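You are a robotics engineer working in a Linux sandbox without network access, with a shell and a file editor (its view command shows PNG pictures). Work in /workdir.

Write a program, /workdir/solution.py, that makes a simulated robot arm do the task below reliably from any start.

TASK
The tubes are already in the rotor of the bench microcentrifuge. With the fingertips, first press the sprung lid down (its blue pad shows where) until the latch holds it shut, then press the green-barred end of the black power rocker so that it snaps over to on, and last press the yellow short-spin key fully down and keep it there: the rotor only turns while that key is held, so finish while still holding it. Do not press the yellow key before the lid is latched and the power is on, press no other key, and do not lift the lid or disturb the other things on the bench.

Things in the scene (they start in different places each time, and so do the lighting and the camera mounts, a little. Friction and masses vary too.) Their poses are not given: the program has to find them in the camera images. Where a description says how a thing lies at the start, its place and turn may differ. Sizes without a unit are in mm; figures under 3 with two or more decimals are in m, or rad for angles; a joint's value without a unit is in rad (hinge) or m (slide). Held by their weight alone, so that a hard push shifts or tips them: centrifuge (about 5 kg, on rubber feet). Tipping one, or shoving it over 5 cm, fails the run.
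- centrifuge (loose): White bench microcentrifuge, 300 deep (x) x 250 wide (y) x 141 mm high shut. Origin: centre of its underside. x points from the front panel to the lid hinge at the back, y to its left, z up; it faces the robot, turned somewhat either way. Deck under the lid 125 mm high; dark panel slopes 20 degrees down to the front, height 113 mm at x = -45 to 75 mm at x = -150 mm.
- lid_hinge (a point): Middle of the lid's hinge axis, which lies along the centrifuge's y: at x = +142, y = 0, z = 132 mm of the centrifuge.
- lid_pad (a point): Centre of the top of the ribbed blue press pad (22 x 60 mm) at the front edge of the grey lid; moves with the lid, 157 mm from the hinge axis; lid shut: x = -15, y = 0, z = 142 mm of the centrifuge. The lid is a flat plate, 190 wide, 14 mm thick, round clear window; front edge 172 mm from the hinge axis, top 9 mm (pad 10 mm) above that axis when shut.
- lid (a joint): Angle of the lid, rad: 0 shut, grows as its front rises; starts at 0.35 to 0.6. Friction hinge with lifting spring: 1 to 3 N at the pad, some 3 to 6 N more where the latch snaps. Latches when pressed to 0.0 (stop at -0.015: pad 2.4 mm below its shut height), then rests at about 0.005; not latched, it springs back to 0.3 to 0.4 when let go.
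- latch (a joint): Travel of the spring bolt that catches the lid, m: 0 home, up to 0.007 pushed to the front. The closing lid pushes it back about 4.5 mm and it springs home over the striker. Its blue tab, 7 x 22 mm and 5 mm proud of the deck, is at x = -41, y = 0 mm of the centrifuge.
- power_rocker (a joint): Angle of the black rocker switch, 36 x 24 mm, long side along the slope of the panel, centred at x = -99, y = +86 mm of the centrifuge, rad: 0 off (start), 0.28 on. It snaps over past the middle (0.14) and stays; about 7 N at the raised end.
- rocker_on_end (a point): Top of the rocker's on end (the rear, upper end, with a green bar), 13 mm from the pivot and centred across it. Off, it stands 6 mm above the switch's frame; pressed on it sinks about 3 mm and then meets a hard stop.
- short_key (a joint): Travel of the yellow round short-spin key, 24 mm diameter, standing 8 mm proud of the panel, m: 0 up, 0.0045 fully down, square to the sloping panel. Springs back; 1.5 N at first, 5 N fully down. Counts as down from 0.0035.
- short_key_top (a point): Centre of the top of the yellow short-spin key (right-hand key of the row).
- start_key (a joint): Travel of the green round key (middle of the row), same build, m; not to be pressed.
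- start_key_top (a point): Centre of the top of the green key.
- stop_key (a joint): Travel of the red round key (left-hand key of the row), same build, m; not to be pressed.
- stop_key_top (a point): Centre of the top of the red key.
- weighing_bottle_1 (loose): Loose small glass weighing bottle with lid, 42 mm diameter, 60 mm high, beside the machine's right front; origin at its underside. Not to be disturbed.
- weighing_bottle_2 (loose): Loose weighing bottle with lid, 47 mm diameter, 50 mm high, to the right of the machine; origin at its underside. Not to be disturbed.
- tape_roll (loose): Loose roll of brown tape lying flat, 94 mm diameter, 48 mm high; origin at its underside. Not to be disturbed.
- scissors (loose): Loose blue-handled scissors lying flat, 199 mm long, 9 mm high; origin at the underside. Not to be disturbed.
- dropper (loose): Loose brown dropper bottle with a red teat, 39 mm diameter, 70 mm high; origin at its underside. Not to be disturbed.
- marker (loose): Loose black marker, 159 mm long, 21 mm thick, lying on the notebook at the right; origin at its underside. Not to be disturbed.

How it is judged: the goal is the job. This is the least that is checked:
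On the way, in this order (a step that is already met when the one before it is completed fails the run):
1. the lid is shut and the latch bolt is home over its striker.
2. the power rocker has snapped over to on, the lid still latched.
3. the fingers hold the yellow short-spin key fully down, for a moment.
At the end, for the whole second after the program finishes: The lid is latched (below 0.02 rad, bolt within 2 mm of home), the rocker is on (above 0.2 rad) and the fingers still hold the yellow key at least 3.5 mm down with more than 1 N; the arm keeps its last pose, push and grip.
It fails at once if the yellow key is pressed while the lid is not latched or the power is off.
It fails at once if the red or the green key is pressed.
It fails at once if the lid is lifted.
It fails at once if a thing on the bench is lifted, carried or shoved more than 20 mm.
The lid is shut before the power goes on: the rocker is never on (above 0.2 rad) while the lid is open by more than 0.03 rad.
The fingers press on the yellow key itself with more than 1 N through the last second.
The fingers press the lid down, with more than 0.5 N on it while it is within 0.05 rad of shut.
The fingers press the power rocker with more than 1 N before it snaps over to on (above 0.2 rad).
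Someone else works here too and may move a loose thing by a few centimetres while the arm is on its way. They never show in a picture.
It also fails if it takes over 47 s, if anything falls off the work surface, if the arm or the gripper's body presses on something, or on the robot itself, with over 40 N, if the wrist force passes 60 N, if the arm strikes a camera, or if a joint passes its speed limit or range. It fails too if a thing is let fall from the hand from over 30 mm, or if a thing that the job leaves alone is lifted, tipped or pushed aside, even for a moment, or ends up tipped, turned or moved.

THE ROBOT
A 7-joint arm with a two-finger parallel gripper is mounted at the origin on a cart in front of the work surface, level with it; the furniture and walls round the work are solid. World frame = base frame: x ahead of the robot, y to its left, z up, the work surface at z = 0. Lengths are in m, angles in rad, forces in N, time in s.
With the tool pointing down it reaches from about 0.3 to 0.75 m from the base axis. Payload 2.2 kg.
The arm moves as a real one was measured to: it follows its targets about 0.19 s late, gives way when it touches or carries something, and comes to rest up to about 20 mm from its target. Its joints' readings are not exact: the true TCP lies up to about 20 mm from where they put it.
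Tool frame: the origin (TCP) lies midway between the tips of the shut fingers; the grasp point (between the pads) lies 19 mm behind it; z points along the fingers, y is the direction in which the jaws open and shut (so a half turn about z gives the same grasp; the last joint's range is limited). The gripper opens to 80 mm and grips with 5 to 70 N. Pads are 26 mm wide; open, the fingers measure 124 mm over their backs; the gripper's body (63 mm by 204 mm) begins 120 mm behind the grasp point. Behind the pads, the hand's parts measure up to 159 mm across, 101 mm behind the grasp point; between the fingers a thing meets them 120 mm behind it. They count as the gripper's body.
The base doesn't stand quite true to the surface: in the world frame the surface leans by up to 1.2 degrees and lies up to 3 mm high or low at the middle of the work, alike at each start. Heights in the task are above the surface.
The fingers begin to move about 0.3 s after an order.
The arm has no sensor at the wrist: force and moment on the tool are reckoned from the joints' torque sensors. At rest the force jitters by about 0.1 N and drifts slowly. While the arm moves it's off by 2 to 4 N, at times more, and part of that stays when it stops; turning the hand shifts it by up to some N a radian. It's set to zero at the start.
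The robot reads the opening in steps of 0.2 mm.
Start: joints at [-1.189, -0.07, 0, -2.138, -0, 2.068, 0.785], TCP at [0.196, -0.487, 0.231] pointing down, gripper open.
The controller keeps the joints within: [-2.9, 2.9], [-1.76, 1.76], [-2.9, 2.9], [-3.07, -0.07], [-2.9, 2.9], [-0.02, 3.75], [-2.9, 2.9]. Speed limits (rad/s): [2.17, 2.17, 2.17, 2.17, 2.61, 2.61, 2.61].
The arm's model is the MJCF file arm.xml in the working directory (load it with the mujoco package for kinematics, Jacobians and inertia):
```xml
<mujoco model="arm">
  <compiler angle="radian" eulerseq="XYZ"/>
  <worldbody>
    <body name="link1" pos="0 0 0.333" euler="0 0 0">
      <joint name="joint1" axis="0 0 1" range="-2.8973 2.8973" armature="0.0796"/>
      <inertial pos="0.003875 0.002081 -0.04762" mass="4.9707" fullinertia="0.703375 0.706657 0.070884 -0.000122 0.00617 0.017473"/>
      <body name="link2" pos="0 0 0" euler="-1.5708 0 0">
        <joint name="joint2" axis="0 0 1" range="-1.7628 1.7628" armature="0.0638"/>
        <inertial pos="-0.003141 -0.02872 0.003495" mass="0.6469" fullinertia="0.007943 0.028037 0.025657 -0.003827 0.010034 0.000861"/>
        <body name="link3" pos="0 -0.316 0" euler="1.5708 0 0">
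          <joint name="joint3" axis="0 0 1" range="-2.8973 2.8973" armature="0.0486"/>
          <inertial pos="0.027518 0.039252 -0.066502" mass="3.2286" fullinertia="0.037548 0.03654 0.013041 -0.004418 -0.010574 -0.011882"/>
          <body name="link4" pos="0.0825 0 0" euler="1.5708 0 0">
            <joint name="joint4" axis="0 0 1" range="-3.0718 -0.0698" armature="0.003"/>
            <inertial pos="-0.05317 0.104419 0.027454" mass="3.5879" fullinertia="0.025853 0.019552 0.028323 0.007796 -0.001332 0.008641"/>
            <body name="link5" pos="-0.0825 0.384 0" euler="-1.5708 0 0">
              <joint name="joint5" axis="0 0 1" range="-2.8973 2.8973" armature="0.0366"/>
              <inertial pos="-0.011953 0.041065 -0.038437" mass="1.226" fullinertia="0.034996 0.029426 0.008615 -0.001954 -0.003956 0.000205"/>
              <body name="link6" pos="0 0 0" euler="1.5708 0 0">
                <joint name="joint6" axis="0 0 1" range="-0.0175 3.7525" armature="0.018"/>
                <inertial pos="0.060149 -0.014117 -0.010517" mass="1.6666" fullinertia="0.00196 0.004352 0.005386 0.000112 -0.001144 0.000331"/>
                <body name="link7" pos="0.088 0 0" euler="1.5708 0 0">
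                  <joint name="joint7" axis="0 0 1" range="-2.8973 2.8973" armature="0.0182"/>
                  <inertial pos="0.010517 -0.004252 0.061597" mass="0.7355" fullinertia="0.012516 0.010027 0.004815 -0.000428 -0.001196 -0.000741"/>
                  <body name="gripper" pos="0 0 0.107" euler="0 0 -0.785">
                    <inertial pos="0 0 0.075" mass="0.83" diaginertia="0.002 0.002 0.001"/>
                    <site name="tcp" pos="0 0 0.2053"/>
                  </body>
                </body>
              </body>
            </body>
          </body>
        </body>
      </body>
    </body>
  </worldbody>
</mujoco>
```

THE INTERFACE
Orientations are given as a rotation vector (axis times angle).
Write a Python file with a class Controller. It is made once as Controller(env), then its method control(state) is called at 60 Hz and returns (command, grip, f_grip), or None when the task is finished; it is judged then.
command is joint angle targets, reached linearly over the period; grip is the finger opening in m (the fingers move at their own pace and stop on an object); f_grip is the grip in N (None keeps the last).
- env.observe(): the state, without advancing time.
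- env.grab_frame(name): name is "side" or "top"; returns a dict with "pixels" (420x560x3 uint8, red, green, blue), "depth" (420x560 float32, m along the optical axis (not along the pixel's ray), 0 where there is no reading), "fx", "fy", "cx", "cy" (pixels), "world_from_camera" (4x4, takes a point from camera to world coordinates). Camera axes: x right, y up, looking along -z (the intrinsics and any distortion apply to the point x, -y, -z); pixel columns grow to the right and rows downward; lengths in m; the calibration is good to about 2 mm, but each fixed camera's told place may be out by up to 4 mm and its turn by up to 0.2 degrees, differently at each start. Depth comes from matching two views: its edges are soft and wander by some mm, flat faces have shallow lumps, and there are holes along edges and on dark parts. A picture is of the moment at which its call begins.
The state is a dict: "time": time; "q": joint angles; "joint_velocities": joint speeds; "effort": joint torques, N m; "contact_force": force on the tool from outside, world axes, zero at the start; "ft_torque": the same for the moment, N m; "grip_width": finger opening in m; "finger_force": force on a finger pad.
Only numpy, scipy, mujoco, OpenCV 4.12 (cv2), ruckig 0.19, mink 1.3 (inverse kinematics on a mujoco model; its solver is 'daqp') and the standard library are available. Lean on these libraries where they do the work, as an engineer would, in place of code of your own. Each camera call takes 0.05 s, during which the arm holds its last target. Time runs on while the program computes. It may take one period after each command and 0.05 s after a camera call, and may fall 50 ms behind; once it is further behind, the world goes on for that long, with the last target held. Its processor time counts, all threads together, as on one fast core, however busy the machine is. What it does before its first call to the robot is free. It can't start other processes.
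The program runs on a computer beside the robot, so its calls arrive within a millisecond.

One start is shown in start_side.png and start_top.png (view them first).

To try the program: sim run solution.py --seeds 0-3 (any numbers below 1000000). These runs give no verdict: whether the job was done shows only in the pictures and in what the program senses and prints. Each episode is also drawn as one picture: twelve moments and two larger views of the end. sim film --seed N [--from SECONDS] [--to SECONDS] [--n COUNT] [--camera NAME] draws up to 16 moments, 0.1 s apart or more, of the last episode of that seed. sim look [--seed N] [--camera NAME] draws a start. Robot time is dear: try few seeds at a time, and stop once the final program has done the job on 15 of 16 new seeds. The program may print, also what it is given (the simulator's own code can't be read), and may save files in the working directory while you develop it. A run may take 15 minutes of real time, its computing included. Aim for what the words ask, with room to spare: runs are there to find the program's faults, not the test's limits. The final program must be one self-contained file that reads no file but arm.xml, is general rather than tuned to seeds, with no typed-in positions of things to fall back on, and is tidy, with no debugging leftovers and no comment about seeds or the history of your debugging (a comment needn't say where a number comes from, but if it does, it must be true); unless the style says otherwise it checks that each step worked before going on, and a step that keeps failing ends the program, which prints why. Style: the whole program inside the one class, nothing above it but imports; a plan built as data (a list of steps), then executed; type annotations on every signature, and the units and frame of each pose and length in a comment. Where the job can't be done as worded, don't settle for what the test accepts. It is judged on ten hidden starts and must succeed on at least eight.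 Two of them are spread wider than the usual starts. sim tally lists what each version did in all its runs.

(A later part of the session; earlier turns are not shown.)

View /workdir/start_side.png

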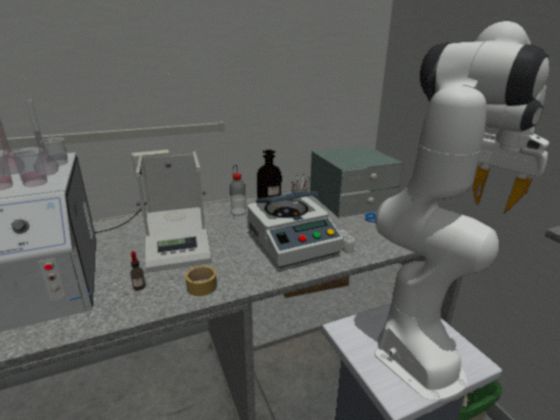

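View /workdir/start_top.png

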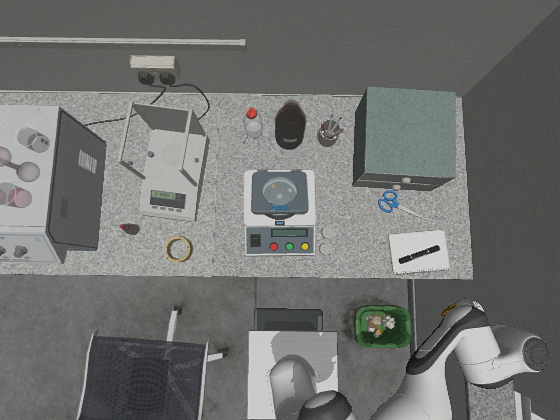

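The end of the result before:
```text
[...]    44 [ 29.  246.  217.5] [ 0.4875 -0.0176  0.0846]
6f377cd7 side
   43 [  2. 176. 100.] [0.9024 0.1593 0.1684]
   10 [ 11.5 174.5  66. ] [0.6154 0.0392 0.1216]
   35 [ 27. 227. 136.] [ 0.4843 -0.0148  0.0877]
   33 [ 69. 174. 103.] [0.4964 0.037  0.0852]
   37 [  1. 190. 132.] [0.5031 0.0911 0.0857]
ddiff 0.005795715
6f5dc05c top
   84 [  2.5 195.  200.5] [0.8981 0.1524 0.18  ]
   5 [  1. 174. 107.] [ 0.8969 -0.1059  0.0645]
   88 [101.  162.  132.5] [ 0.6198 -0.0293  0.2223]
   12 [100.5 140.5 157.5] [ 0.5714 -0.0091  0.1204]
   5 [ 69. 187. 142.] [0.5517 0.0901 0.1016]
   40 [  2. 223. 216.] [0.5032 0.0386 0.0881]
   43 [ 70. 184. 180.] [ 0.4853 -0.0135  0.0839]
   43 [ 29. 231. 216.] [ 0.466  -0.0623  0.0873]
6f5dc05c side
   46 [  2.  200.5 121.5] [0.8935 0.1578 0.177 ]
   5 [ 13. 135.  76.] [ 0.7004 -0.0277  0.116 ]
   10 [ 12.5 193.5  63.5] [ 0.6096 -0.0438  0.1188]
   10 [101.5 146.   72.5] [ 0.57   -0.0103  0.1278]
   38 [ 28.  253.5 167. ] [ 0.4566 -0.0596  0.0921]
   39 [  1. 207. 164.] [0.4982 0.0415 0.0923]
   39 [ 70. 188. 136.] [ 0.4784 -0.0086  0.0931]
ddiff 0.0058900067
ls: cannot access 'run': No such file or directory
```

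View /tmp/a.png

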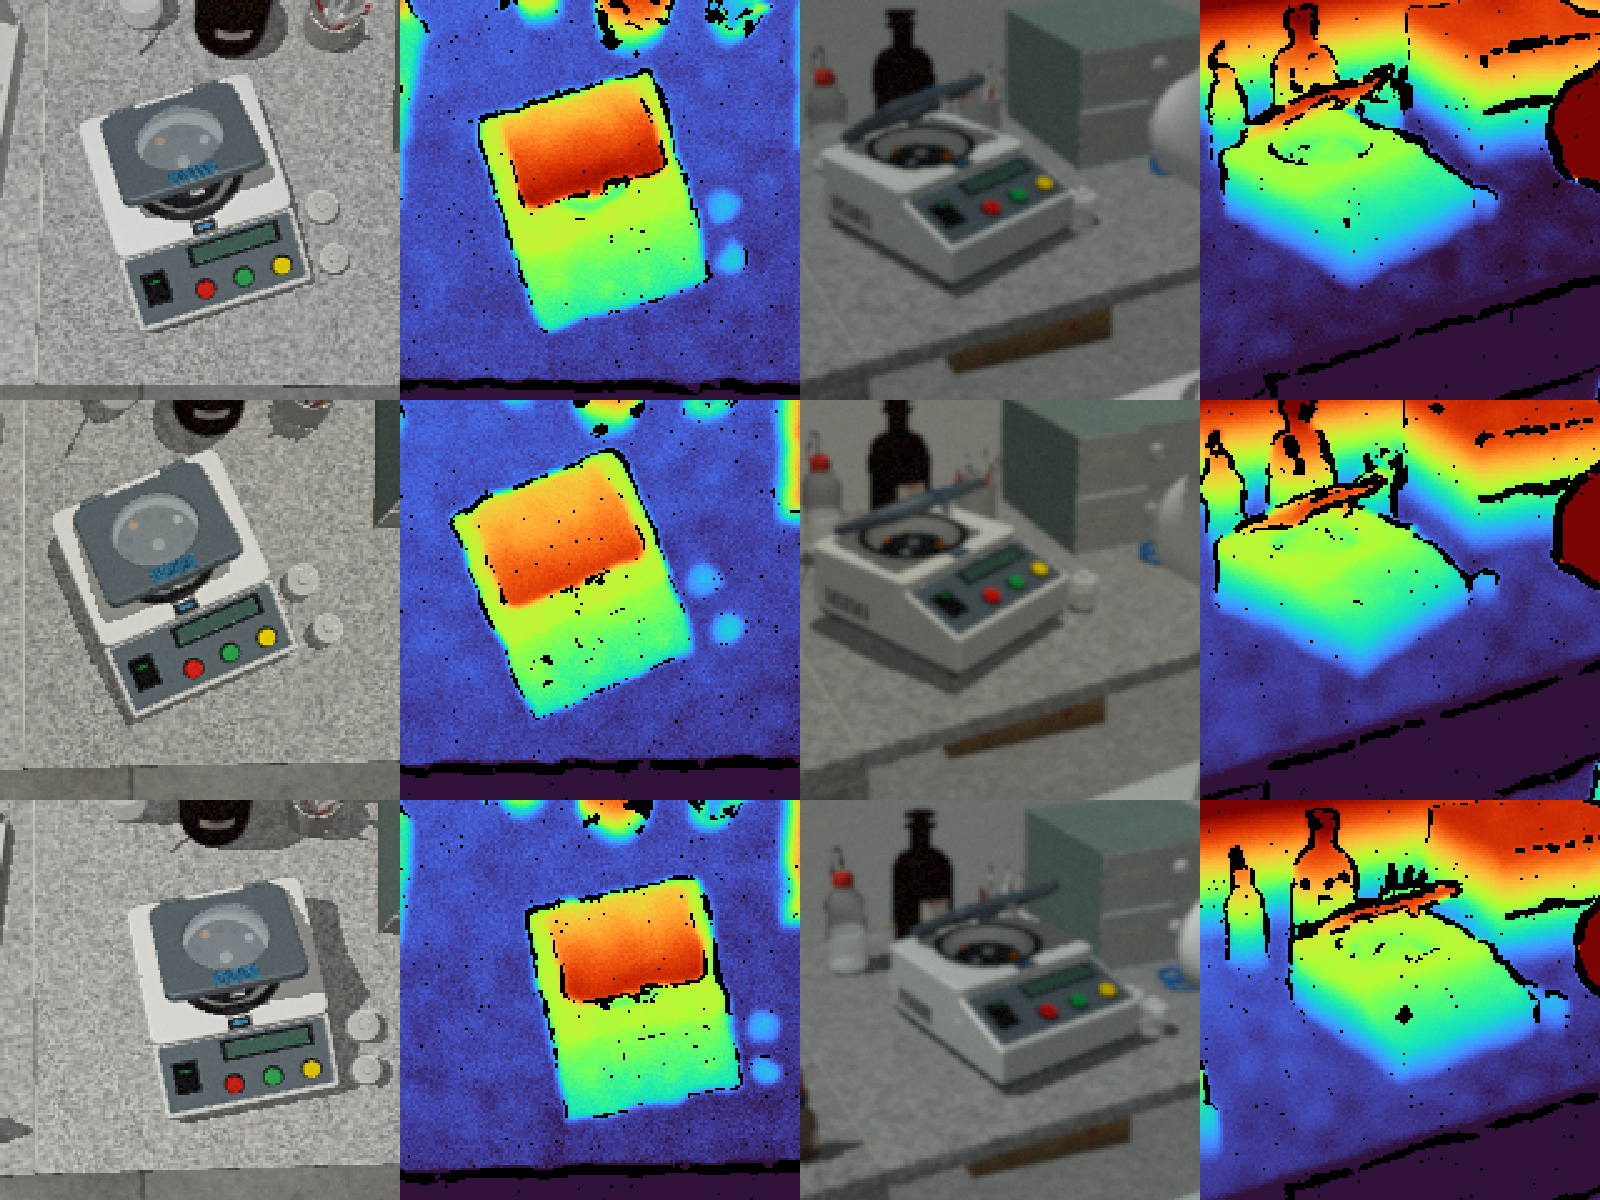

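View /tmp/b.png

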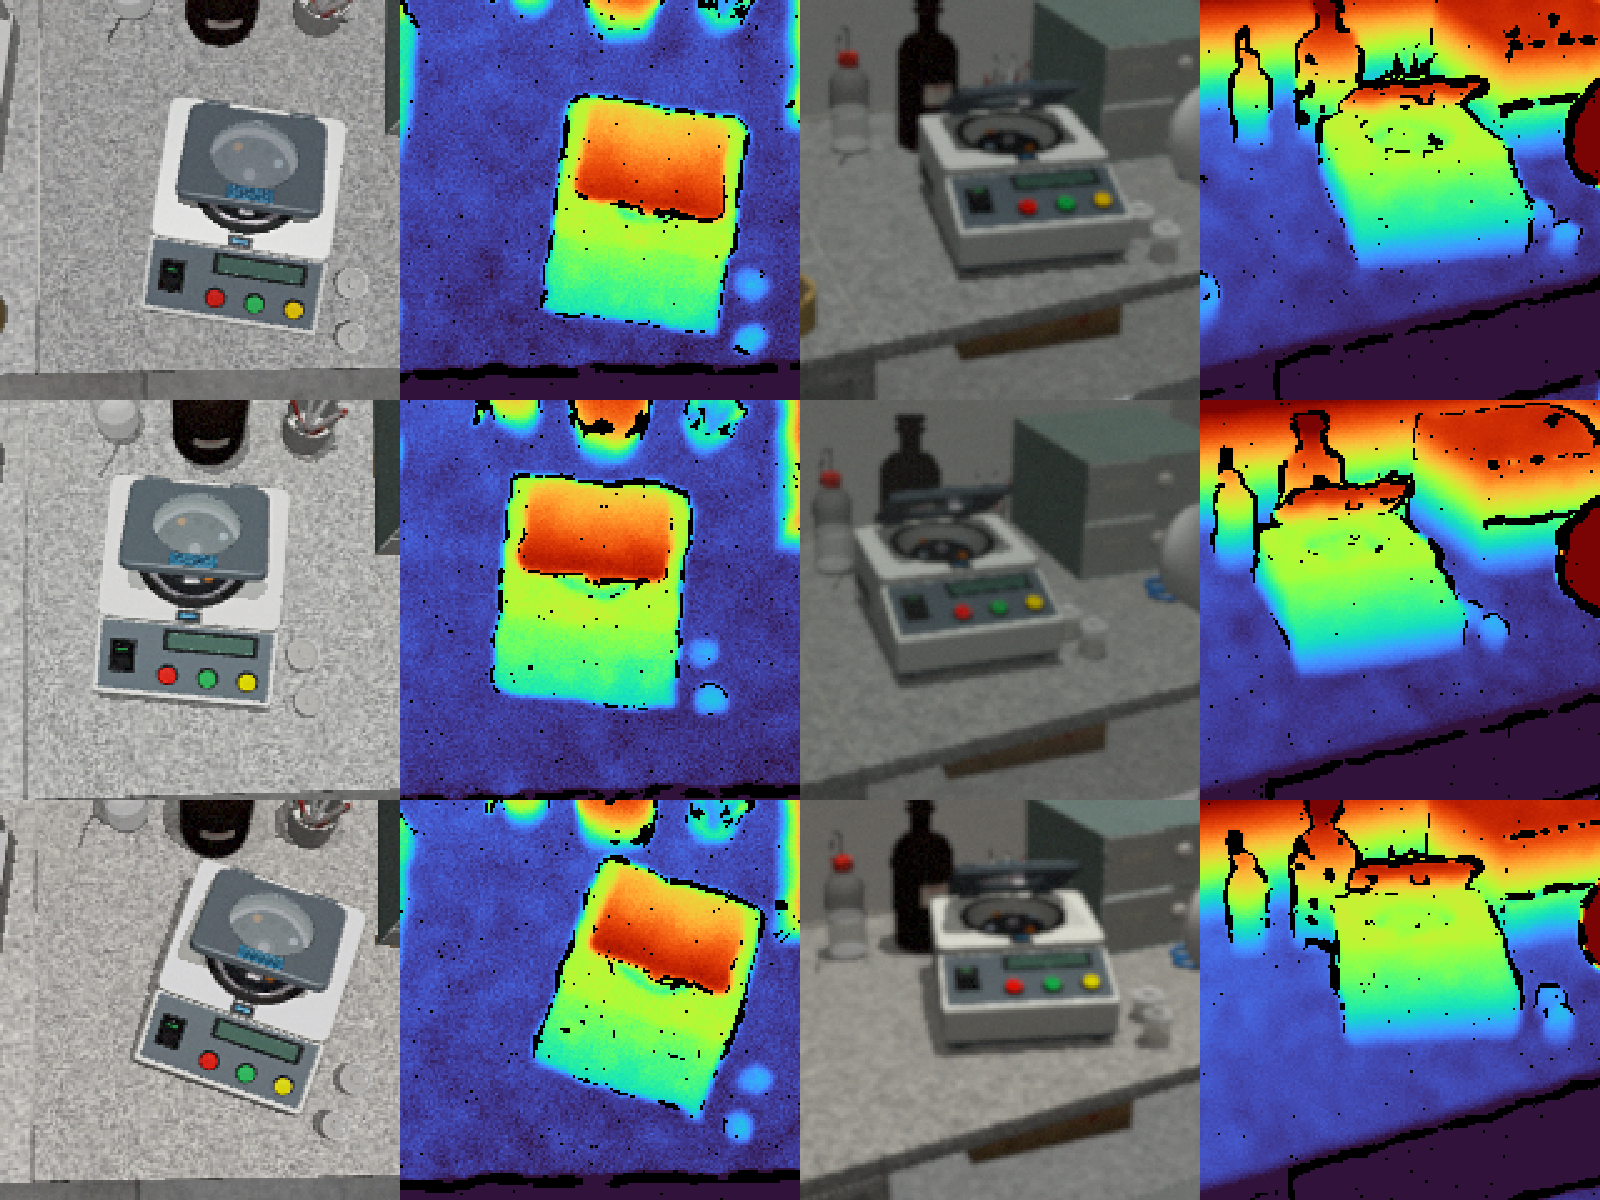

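```bash
cd /workdir; cat > dev/explore.py <<'E'
import numpy as np, pickle, mujoco, mink
from scipy.spatial.transform import Rotation as Ro
class Controller:
    def __init__(s, env):
        s.env=env; s.m=mujoco.MjModel.from_xml_path('arm.xml'); s.cfg=mink.Configuration(s.m)
        s.task=mink.FrameTask('tcp','site',1.,.3,lm_damping=1e-3); s.post=mink.PostureTask(s.m,1e-2); s.post.set_target(np.array([0,0,0,-2.2,0,2.2,.785]))
        s.st=env.observe(); s.q=s.st['q'].copy(); s.log=[]; s.shots=[]; s.g=s.run()
    def ik(s,p,R):
        s.cfg.update(s.q); s.task.set_target(mink.SE3.from_rotation_and_translation(mink.SO3.from_matrix(R),np.array(p)))
        for i in range(40):
            s.cfg.integrate_inplace(mink.solve_ik(s.cfg,[s.task,s.post],1.,'daqp',1e-4),1.)
        return s.cfg.q.copy()
    def go(s,p,R,T):
        q1=s.ik(p,R);q0=s.q.copy();n=int(T*60)
        for i in range(1,n+1):
            u=i/n;s.q=q0+(q1-q0)*(10*u**3-15*u**4+6*u**5);yield
        for i in range(50): yield
    def shot(s):
        s.shots.append(dict(state=s.st,cmd=s.q.copy(),top=s.env.grab_frame('top'),side=s.env.grab_frame('side')))
    def run(s):
        def R(out,side,spin): return (Ro.from_euler('z',.29)*Ro.from_euler('x',side,degrees=True)*Ro.from_euler('y',-out,degrees=True)*Ro.from_euler('x',np.pi)*Ro.from_euler('z',spin,degrees=True)).as_matrix()
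        s.shot()
        yield from s.go([.3,-.35,.38],R(0,0,60),1.2)
        for p,o,T in [([.55,.06,.31],(0,0,0),2),([.55,.06,.31],(20,0,0),1.2),([.49,-.05,.15],(20,0,0),1.5),([.46,.12,.16],(20,0,0),1.5),([.46,.12,.16],(10,25,0),1.5),
                      ([.46,.12,.16],(10,25,-70),1.8),([.49,-.05,.15],(10,25,-70),1.5),([.49,-.05,.15],(10,25,0),1.8),([.55,.06,.31],(10,25,0),1.5),([.55,.0,.4],(60,0,0),2),([.45,.0,.4],(0,70,0),2.5),([.45,.0,.4],(0,70,-80),2.)]:
            yield from s.go(p,R(*o),T); s.shot()
        pickle.dump((s.log,s.shots),open('data/explore.pkl','wb'))
    def control(s,st):
        s.st=st
        try: next(s.g)
        except StopIteration: return None
        s.log.append(dict(st,cmd=s.q.copy()))
        return s.q,0.,40.
E
sim run dev/explore.py --seeds 0; ls pics
```

```text
seed 0: ran (35.5 s, 0.07 s of it while the program computed)
  peaks (forces smoothed over 0.04 s; joint_speed as a share of its limit): {'wrist_N': 2.05, 'joint_speed': 0.54}
seed 0 drawn, picture: /workdir/pics/film_7_0.png
1 run
film_7_0.png
```

View /workdir/pics/film_7_0.png

```bash
cd /workdir; cat > dev/u.py <<'E'
import numpy as np,pickle,glob,cv2,mujoco
np.set_printoptions(precision=4,suppress=True,linewidth=170)
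m=mujoco.MjModel.from_xml_path('/workdir/arm.xml');d=mujoco.MjData(m)
def fk(q):
    d.qpos[:]=q;mujoco.mj_kinematics(m,d);return d.site_xpos[0].copy(),d.site_xmat[0].reshape(3,3).copy()
def jac(q):
    fk(q);mujoco.mj_comPos(m,d);a=np.zeros((3,7));b=a.copy();mujoco.mj_jacSite(m,d,a,b,0);return np.vstack([a,b])
def cloud(f):
    v,u=np.mgrid[:420,:560];d=f['depth']
    p=np.stack([(u-f['cx'])/f['fx']*d,-(v-f['cy'])/f['fy']*d,-d],-1)
    T=f['world_from_camera'];return p@T[:3,:3].T+T[:3,3]
def proj(f,p):
    T=f['world_from_camera'];c=(p-T[:3,3])@T[:3,:3]
    return np.stack([f['cx']+f['fx']*c[...,0]/-c[...,2],f['cy']-f['fy']*c[...,1]/-c[...,2]],-1)
def crop(f,p,r=32,k=5,marks=()):
    u=proj(f,p);x,y=np.round(u).astype(int)-r
    im=np.pad(f['pixels'][...,::-1],((100,100),(100,100),(0,0)))[y+100:y+100+2*r,x+100:x+100+2*r]
    im=cv2.resize(im,None,fx=k,fy=k,interpolation=cv2.INTER_CUBIC)
    for q in marks: cv2.circle(im,tuple(np.round((proj(f,q)-[x,y]+.5)*k-.5).astype(int)),2,(255,0,255),-1)
    return im
E
cat > dev/v2.py <<'E'
from u import *
log,sh=pickle.load(open('data/explore.pkl','rb'))
ims=[]
for s in sh[1:]:
    p,R=fk(s['state']['q']);pc,_=fk(s['cmd'])
    print(round(s['state']['time'],1),p,(p-pc)*1e3,(s['state']['q']-s['cmd'])*1e3,s['state']['contact_force'],s['state']['q'])
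    ims.append(np.vstack([crop(s[c],p-R[:,2]*.03,r=33,k=6,marks=[p]) for c in('top','side')]))
cv2.imwrite('/tmp/a.png',np.vstack([np.hstack(ims[:4]),np.hstack(ims[4:8])]));cv2.imwrite('/tmp/b.png',np.hstack(ims[8:]))
E
python dev/v2.py; python -c "import matplotlib"
```

View /tmp/a.png

View /tmp/b.png

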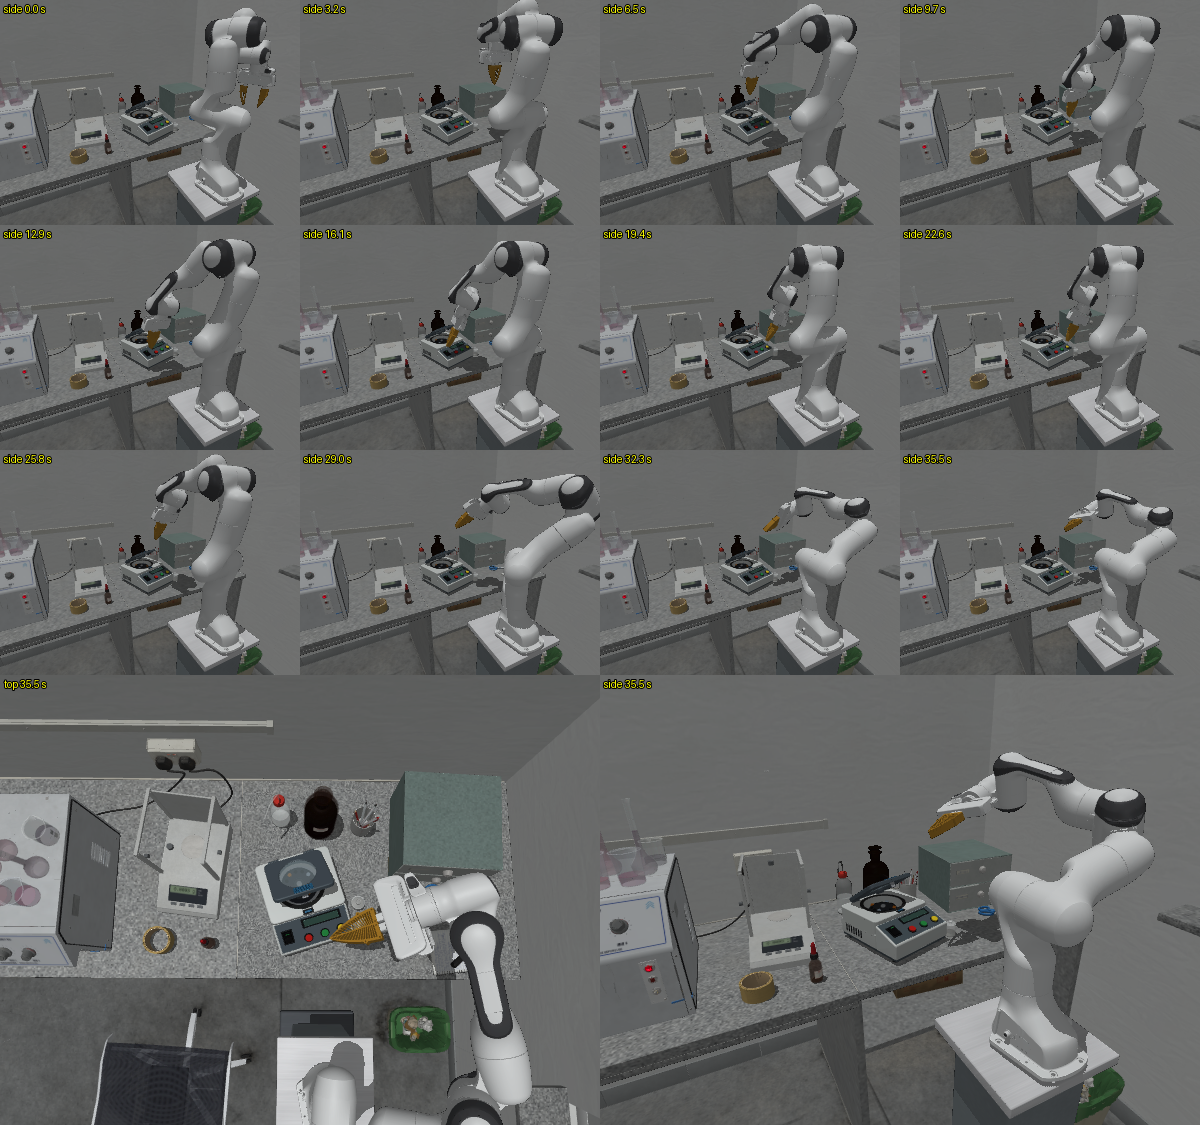

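```text
5.0 [0.5436 0.0567 0.3047] [-6.2873 -3.3262 -5.1639] [  8.1237  -7.8342  -3.9999 -19.9179 -17.705    0.0734  25.7091] [-6.1381 -3.333  -1.094 ] [ 0.0639 -0.0373  0.0483 -1.9063 -0.0162  1.858   0.6285]
7.1 [0.5532 0.0579 0.3042] [ 3.1267 -2.1232 -5.869 ] [-10.4924  28.6941  12.5475  23.6989 -20.9479 -16.964   29.1024] [-5.4246 -2.0722 -1.3511] [ 0.0864 -0.2805 -0.0036 -2.2849  0.0704  2.3217  0.553 ]
9.5 [ 0.4886 -0.051   0.1469] [-1.5246 -1.1881 -3.4338] [-10.2446  11.9889   9.4988  10.7159 -22.9351 -17.3653  31.8088] [-5.5286 -3.0254 -1.4199] [ 0.0873 -0.2443 -0.2372 -2.6766  0.192   2.728   0.1908]
12.0 [0.4623 0.1206 0.153 ] [ 2.0329  0.5016 -7.1546] [  3.1494  34.1297  -8.3555  22.7356  25.2961 -12.8366 -40.9695] [-6.4363 -3.4891 -2.8132] [ 0.2005 -0.3088  0.0552 -2.7412  0.1098  2.7548  0.6419]
14.4 [0.4582 0.1188 0.1538] [-1.9316 -1.2818 -6.4428] [ 17.9631  -5.9573  -1.7339 -21.9945 -19.5488  39.3063  30.4343] [-5.9794 -3.1328 -0.4374] [ 0.1261 -0.1668 -0.0747 -2.5211  0.6048  2.3427  0.1672]
17.1 [0.4584 0.1185 0.1546] [-1.6752 -1.7351 -5.886 ] [ -7.6098  -3.1684  14.9899 -19.555   -1.0468  29.5477  19.4542] [-4.5421 -7.3947 -2.6689] [ 0.1854 -0.1668 -0.1405 -2.5201  0.6048  2.3405 -1.0496]
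19.6 [ 0.4913 -0.0468  0.1455] [ 1.1265  2.9126 -4.8428] [ 21.4648  -5.6021 -12.7118 -23.6683  17.9131  35.2368  12.7566] [-3.7804 -7.4219 -2.5954] [-0.169   0.0164 -0.1544 -2.3085  0.5594  2.1568 -1.3368]
22.3 [ 0.4909 -0.0469  0.1447] [ 0.8724  2.9228 -5.4815] [ 11.8313  -4.3058  -2.4334 -23.2754  15.9545  35.3378 -30.936 ] [-5.6579 -1.3676 -0.7548] [-0.1695  0.0181 -0.1544 -2.3085  0.5594  2.1568 -0.1625]
24.7 [0.5559 0.0606 0.3018] [ 5.9454  0.5059 -8.1676] [  4.0852  10.177   -5.7096 -14.4408  21.0902  32.3456 -37.5771] [-5.8277 -3.0899 -1.1185] [-0.0293 -0.0441 -0.0945 -1.9969  0.5083  1.9149  0.2119]
27.7 [ 0.5532 -0.0035  0.3926] [ 3.1988 -3.7109 -7.9218] [ -9.35    27.2257  10.3774  14.2796  30.4951 -16.2341 -36.4967] [-2.9637 -2.4891 -4.5008] [ 0.4878 -0.7307 -0.5779 -2.7759 -0.0012  3.1026  0.3229]
31.1 [0.4524 0.0005 0.3879] [  3.3832   0.0239 -12.1604] [-13.037   18.9312  -4.4143 -23.3635 -15.3278  30.6386 -40.8903] [-4.563  -3.7405  2.7614] [ 1.4583 -1.0127 -1.5195 -1.8097  0.1588  1.4629  0.6235]
34.0 [0.45   0.002  0.3951] [ 0.8234  1.5656 -5.104 ] [-10.8057  29.3172 -21.1024 -13.7051  21.3264  14.1912  -1.4508] [-4.0446 -5.1795 -3.9656] [ 1.4966 -1.2712 -1.4071 -1.802  -0.0134  1.4621 -0.5339]
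Traceback (most recent call last):
  File "<string>", line 1, in <module>
    import matplotlib
ModuleNotFoundError: No module named 'matplotlib'
```

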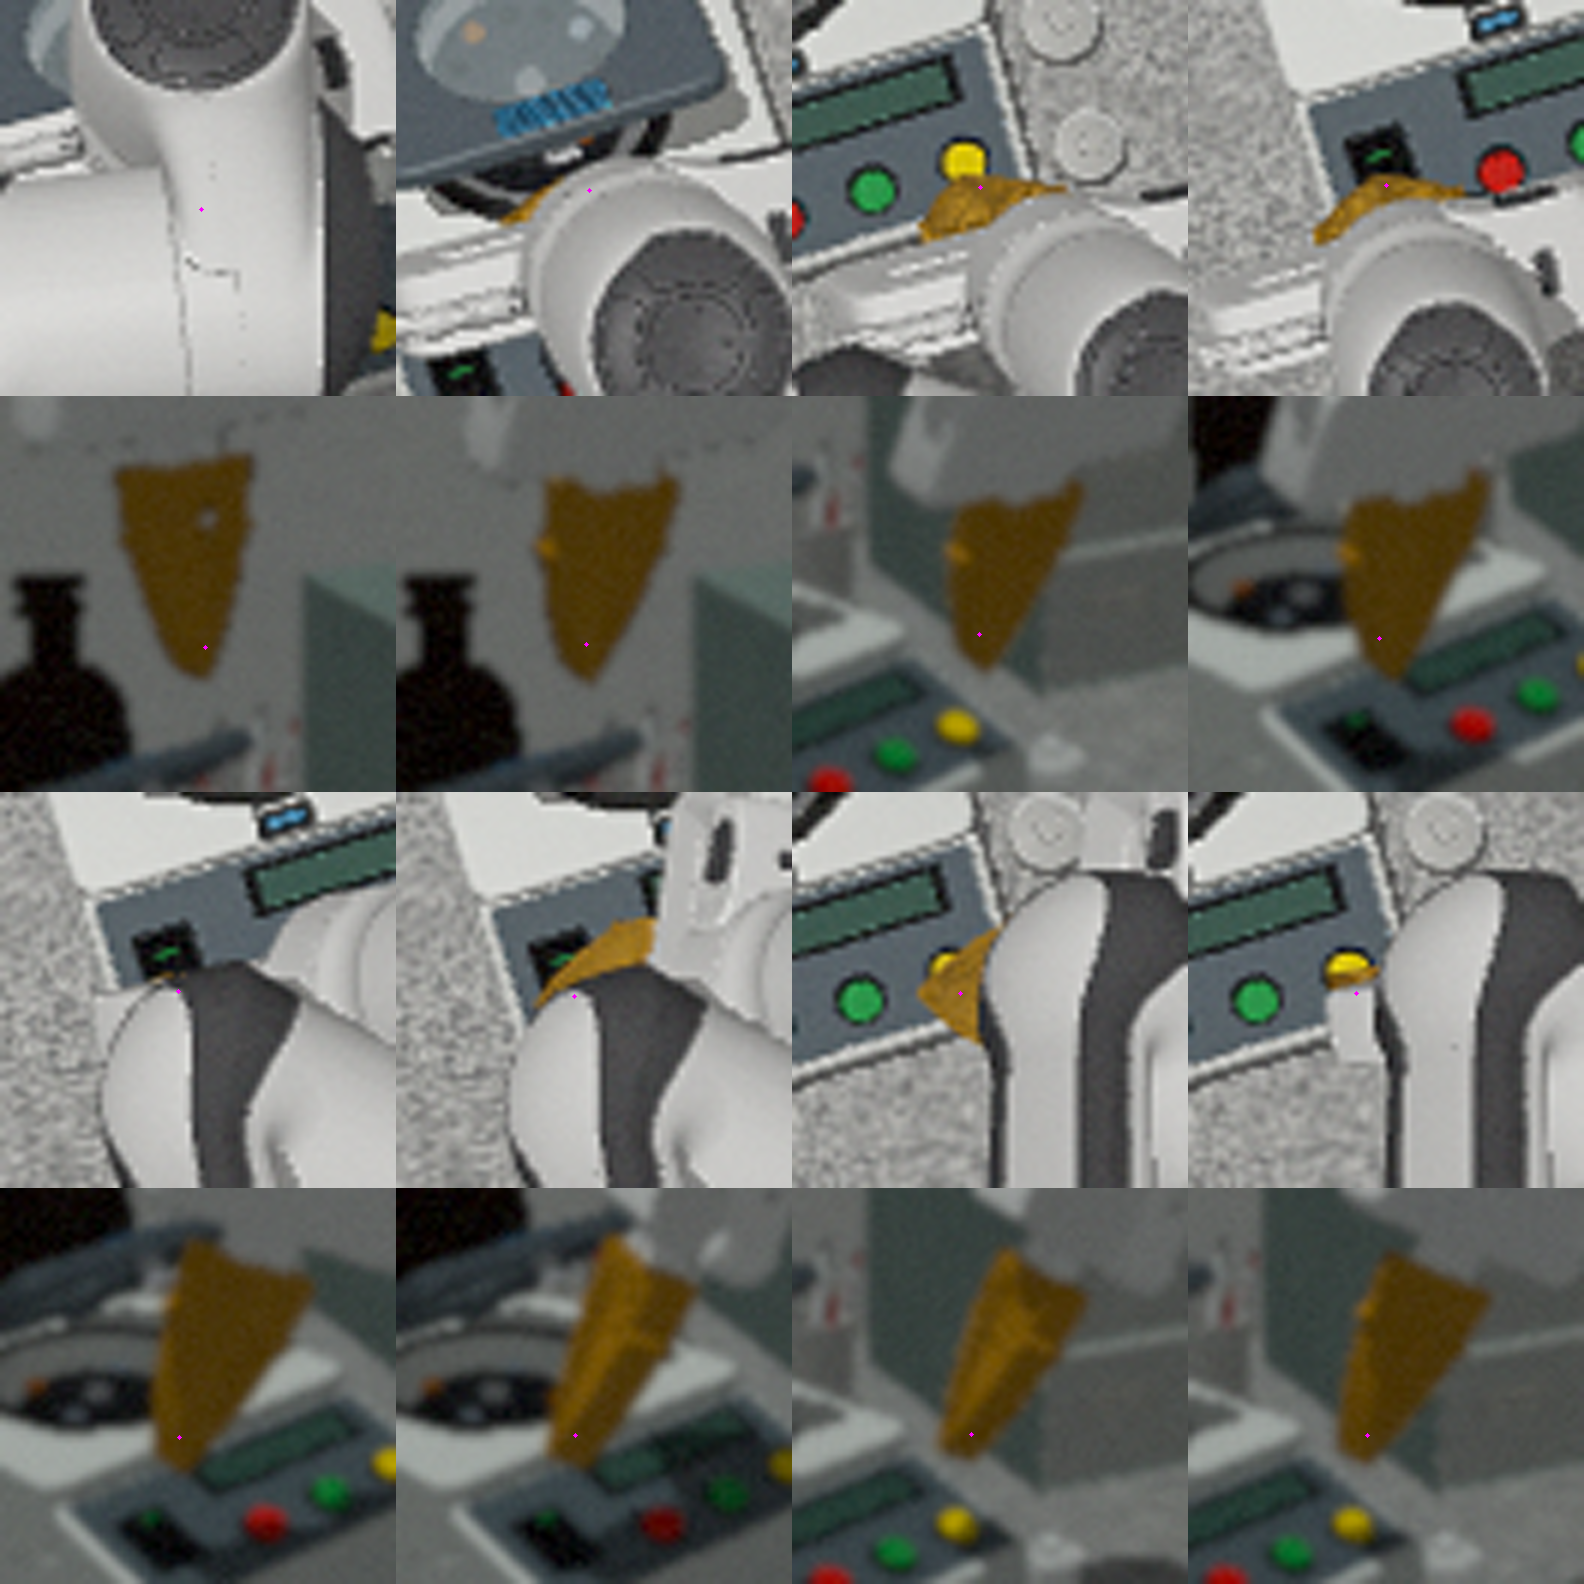

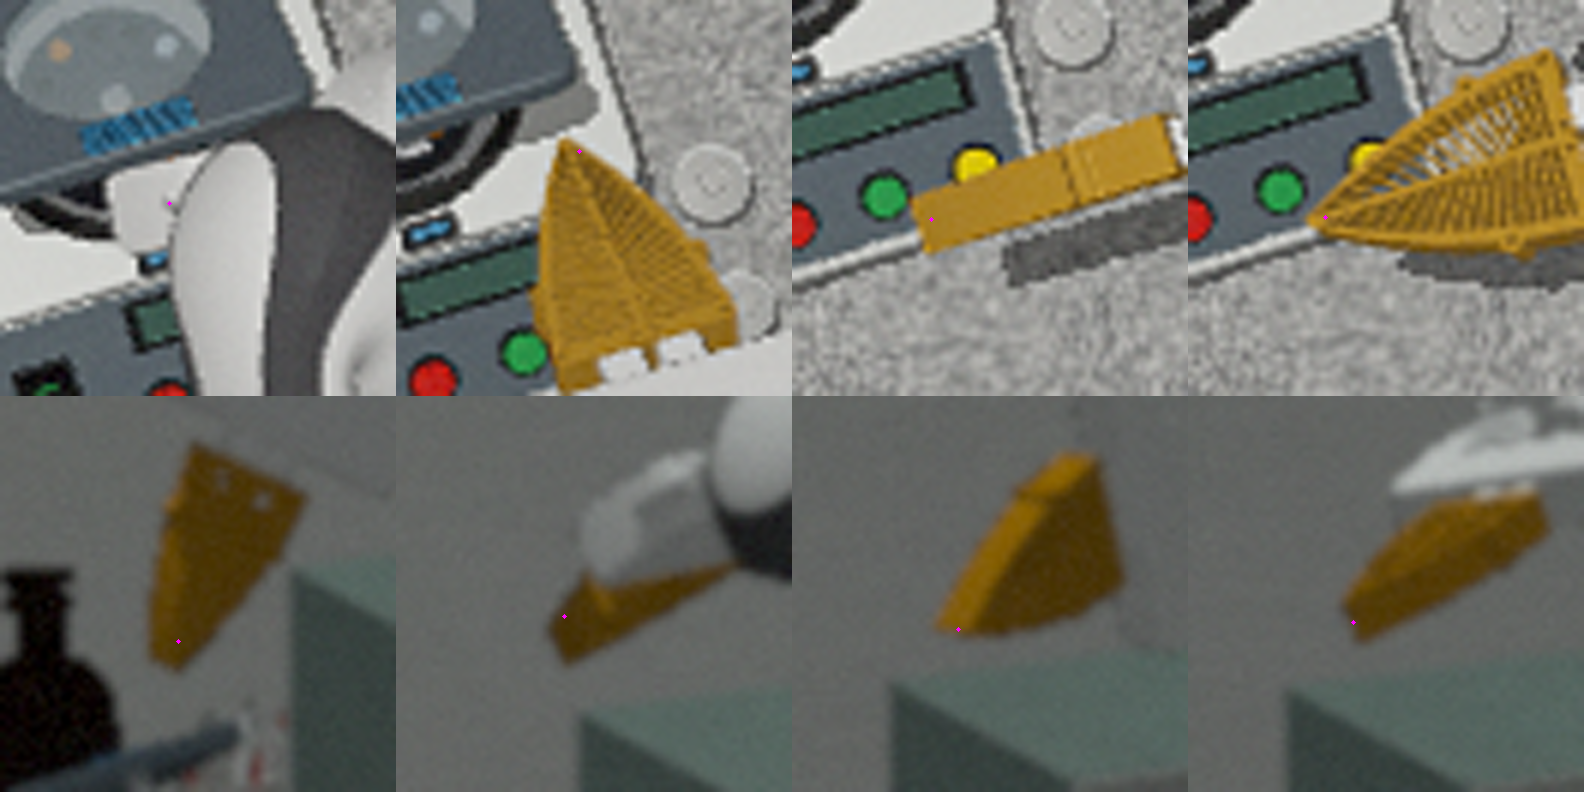

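```bash
cd /workdir; cat > dev/v3.py <<'E'
from u import *
from scipy.optimize import least_squares
from scipy.spatial import ConvexHull
from scipy import ndimage as ni
log,sh=pickle.load(open('data/explore.pkl','rb'))
S=np.array([0,.015,.03,.05,.075,.10])
def edge(f,p,R):
    im=f['pixels'].astype('f4');r,g,b=im[...,0],im[...,1],im[...,2]
    hsv=cv2.cvtColor(f['pixels'],cv2.COLOR_RGB2HSV)
    u=proj(f,p-.03*R[:,2]);x,y=np.round(u).astype(int)-40;sl=np.s_[y:y+80,x:x+80]
    ch=np.clip(r-b,0,None)[sl];core=((hsv[...,0]>=15)&(hsv[...,0]<=23)&(hsv[...,1]>170))[sl]
    lev=cv2.blur(ch*core,(5,5))/np.maximum(cv2.blur(core.astype('f4'),(5,5)),1e-3)
    a=np.where(lev>20,ch/np.maximum(lev,1),0).astype('f4')
    A=cv2.resize(a,None,fx=4,fy=4,interpolation=cv2.INTER_LINEAR)>.5
    c=max(cv2.findContours(A.astype('u1'),cv2.RETR_EXTERNAL,cv2.CHAIN_APPROX_NONE)[0],key=cv2.contourArea)[::4,0]
    c=(c+.5)/4-.5+[x,y]
    t0=proj(f,p);t1=proj(f,p-.06*R[:,2]);s=(c-t0)@(t1-t0)/np.sum((t1-t0)**2)
    print(np.median(hsv[sl][core],0))
    return c[s<1]
obs=[]
for i,s in enumerate(sh):
    if i==0: continue
    p,R=fk(s['state']['q'])
    for c in('top','side'):
        if c=='top' and i<10 or c=='side' and i==10: continue
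        obs.append((i,c,s[c],s['state']['q'],edge(s[c],p,R)))
def res(f,p,R,h,w,c):
    M=np.array([[a*w,b*hh,-ss] for ss,hh in zip(S,h) for a in(-1,1) for b in(-1,1)])
    E=ConvexHull(proj(f,p+M@R.T)).equations
    return (c@E[:,:2].T+E[:,2]).max(1)
def F(x,each=False):
    o=[]
    for i,c,f,q,e in obs:
        p,R=fk(q+x[:7]);p=p+(x[14:17] if c=='side' else x[17:20])
        o.append(res(f,p,R,x[7:13],x[13],e))
    return o if each else np.concatenate(o+[x[:7]/.02,x[14:20]/.004])
x0=np.r_[np.zeros(7),.003,.012,.02,.03,.04,.044,.013,np.zeros(6)]
r=least_squares(F,x0,loss='soft_l1',f_scale=.3,x_scale=.01);x=r.x
print(x[:7],x[7:14],x[14:])
for (i,c,f,q,e),o in zip(obs,F(x,1)):
    p,R=fk(q+x[:7]);p0,_=fk(q);pp=p+(x[14:17] if c=='side' else x[17:20]);Rc=f['world_from_camera'][:3,:2]
    rr=least_squares(lambda t:res(f,pp+Rc@t,R,x[7:13],x[13],e),[0,0],loss='soft_l1',f_scale=.3,x_scale=.003,diff_step=None)
    print(i,c,len(e),np.round(np.sqrt(np.mean(o**2)),2),(p-p0)*1e3,'resid',rr.x*1e3)
E
python dev/v3.py
cat > dev/plot.py <<'E'
import numpy as np,cv2
def plot(t,panels,fn,W=1500,H=260):
    out=[]
    for name,Y in panels:
        Y=np.asarray(Y,float).reshape(len(t),-1);im=np.full((H,W,3),255,'u1');lo,hi=np.nanmin(Y),np.nanmax(Y)+1e-9
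        X=60+(t-t[0])/(t[-1]-t[0])*(W-70)
        for v in np.linspace(lo,hi,6):
            y=int(H-20-(v-lo)/(hi-lo)*(H-35));cv2.line(im,(60,y),(W,y),(220,)*3);cv2.putText(im,'%.1f'%v,(0,y),0,.45,(0,0,0))
        for v in np.arange(np.ceil(t[0]),t[-1]):
            x=int(np.interp(v,t,X));cv2.line(im,(x,0),(x,H-20),(220,)*3);cv2.putText(im,'%d'%v,(x,H-5),0,.45,(0,0,0))
        for j in range(Y.shape[1]):
            cv2.polylines(im,[np.c_[X,H-20-(Y[:,j]-lo)/(hi-lo)*(H-35)].astype('i4')],False,[(0,0,255),(0,160,0),(255,0,0),(0,0,0),(200,0,200),(0,180,220),(200,200,0)][j],1,cv2.LINE_AA)
        cv2.putText(im,name,(70,14),0,.5,(0,0,0));out.append(im)
    cv2.imwrite(fn,np.vstack(out))
E
cat > dev/v4.py <<'E'
from u import *
from plot import plot
log,sh=pickle.load(open('data/explore.pkl','rb'));log=log[:1000]
t=np.array([l['time'] for l in log]);P=np.array([fk(l['q'])[0] for l in log]);C=np.array([fk(l['cmd'])[0] for l in log])
plot(t,[('p',np.c_[P,C]*1e3),('err',(P[11:]-C[:-11])[np.r_[[0]*11,:len(t)-11]]*1e3),('qerr',[1e3*(l['q']-l['cmd']) .clip(-.06,.06) for l in log]),('F',[l['contact_force'] for l in log])],'/tmp/a.png')
E
python dev/v4.py
```

View /tmp/a.png

```text
[ 20. 227.  74.]
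[ 20. 230.  75.]
[ 20. 228.  74.]
[ 21. 228.  74.]
[ 20. 227.  75.]
[ 20. 232.  90.]
[ 21. 233.  91.]
[ 20. 230.  74.]
[ 20. 230.  74.]
[ 20. 199. 150.]
[ 21. 197. 173.]
[ 21. 233.  75.]
[ 20. 198. 148.]
[ 20. 231.  87.]
[ 0.0043  0.0086  0.0045  0.0004  0.0213 -0.0187  0.011 ] [0.0001 0.0089 0.0175 0.0221 0.0296 0.0415 0.0123] [-0.0019  0.0015 -0.0053  0.0021  0.0011  0.001 ]
1 side 46 0.3 [-7.1819  9.8672 -6.0326] resid [-0.6749  1.1851]
2 side 44 0.27 [-5.9303  8.2739 -7.5867] resid [0.45   0.5682]
3 side 40 0.22 [-5.5194  6.8234 -6.6727] resid [ 0.0429 -0.2412]
4 side 44 0.36 [-7.5039  3.6043 -7.1885] resid [-0.0374 -0.1404]
5 side 47 0.34 [-6.4649  9.2891 -3.2127] resid [-0.2786 -0.5737]
6 side 47 0.43 [-6.3996  9.2215 -3.1394] resid [-0.346  -0.5526]
7 side 43 0.19 [-2.7125 11.6976 -2.3341] resid [-0.4898 -0.3532]
8 side 43 0.15 [-2.7115 11.6981 -2.3268] resid [-0.1487 -0.3457]
9 side 44 0.24 [-4.5645 11.9755 -2.8621] resid [0.6983 0.6404]
10 top 44 0.24 [-1.5833  5.07   -9.0437] resid [0.191 0.045]
11 top 59 1.02 [-5.9137  6.1735  7.758 ] resid [0.4328 0.1462]
11 side 38 0.19 [-5.9137  6.1735  7.758 ] resid [ 0.105  -0.4732]
12 top 55 0.61 [-7.114   4.7519  7.2656] resid [-0.856 -0.22 ]
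12 side 33 0.26 [-7.114   4.7519  7.2656] resid [0.6808 1.1233]
```

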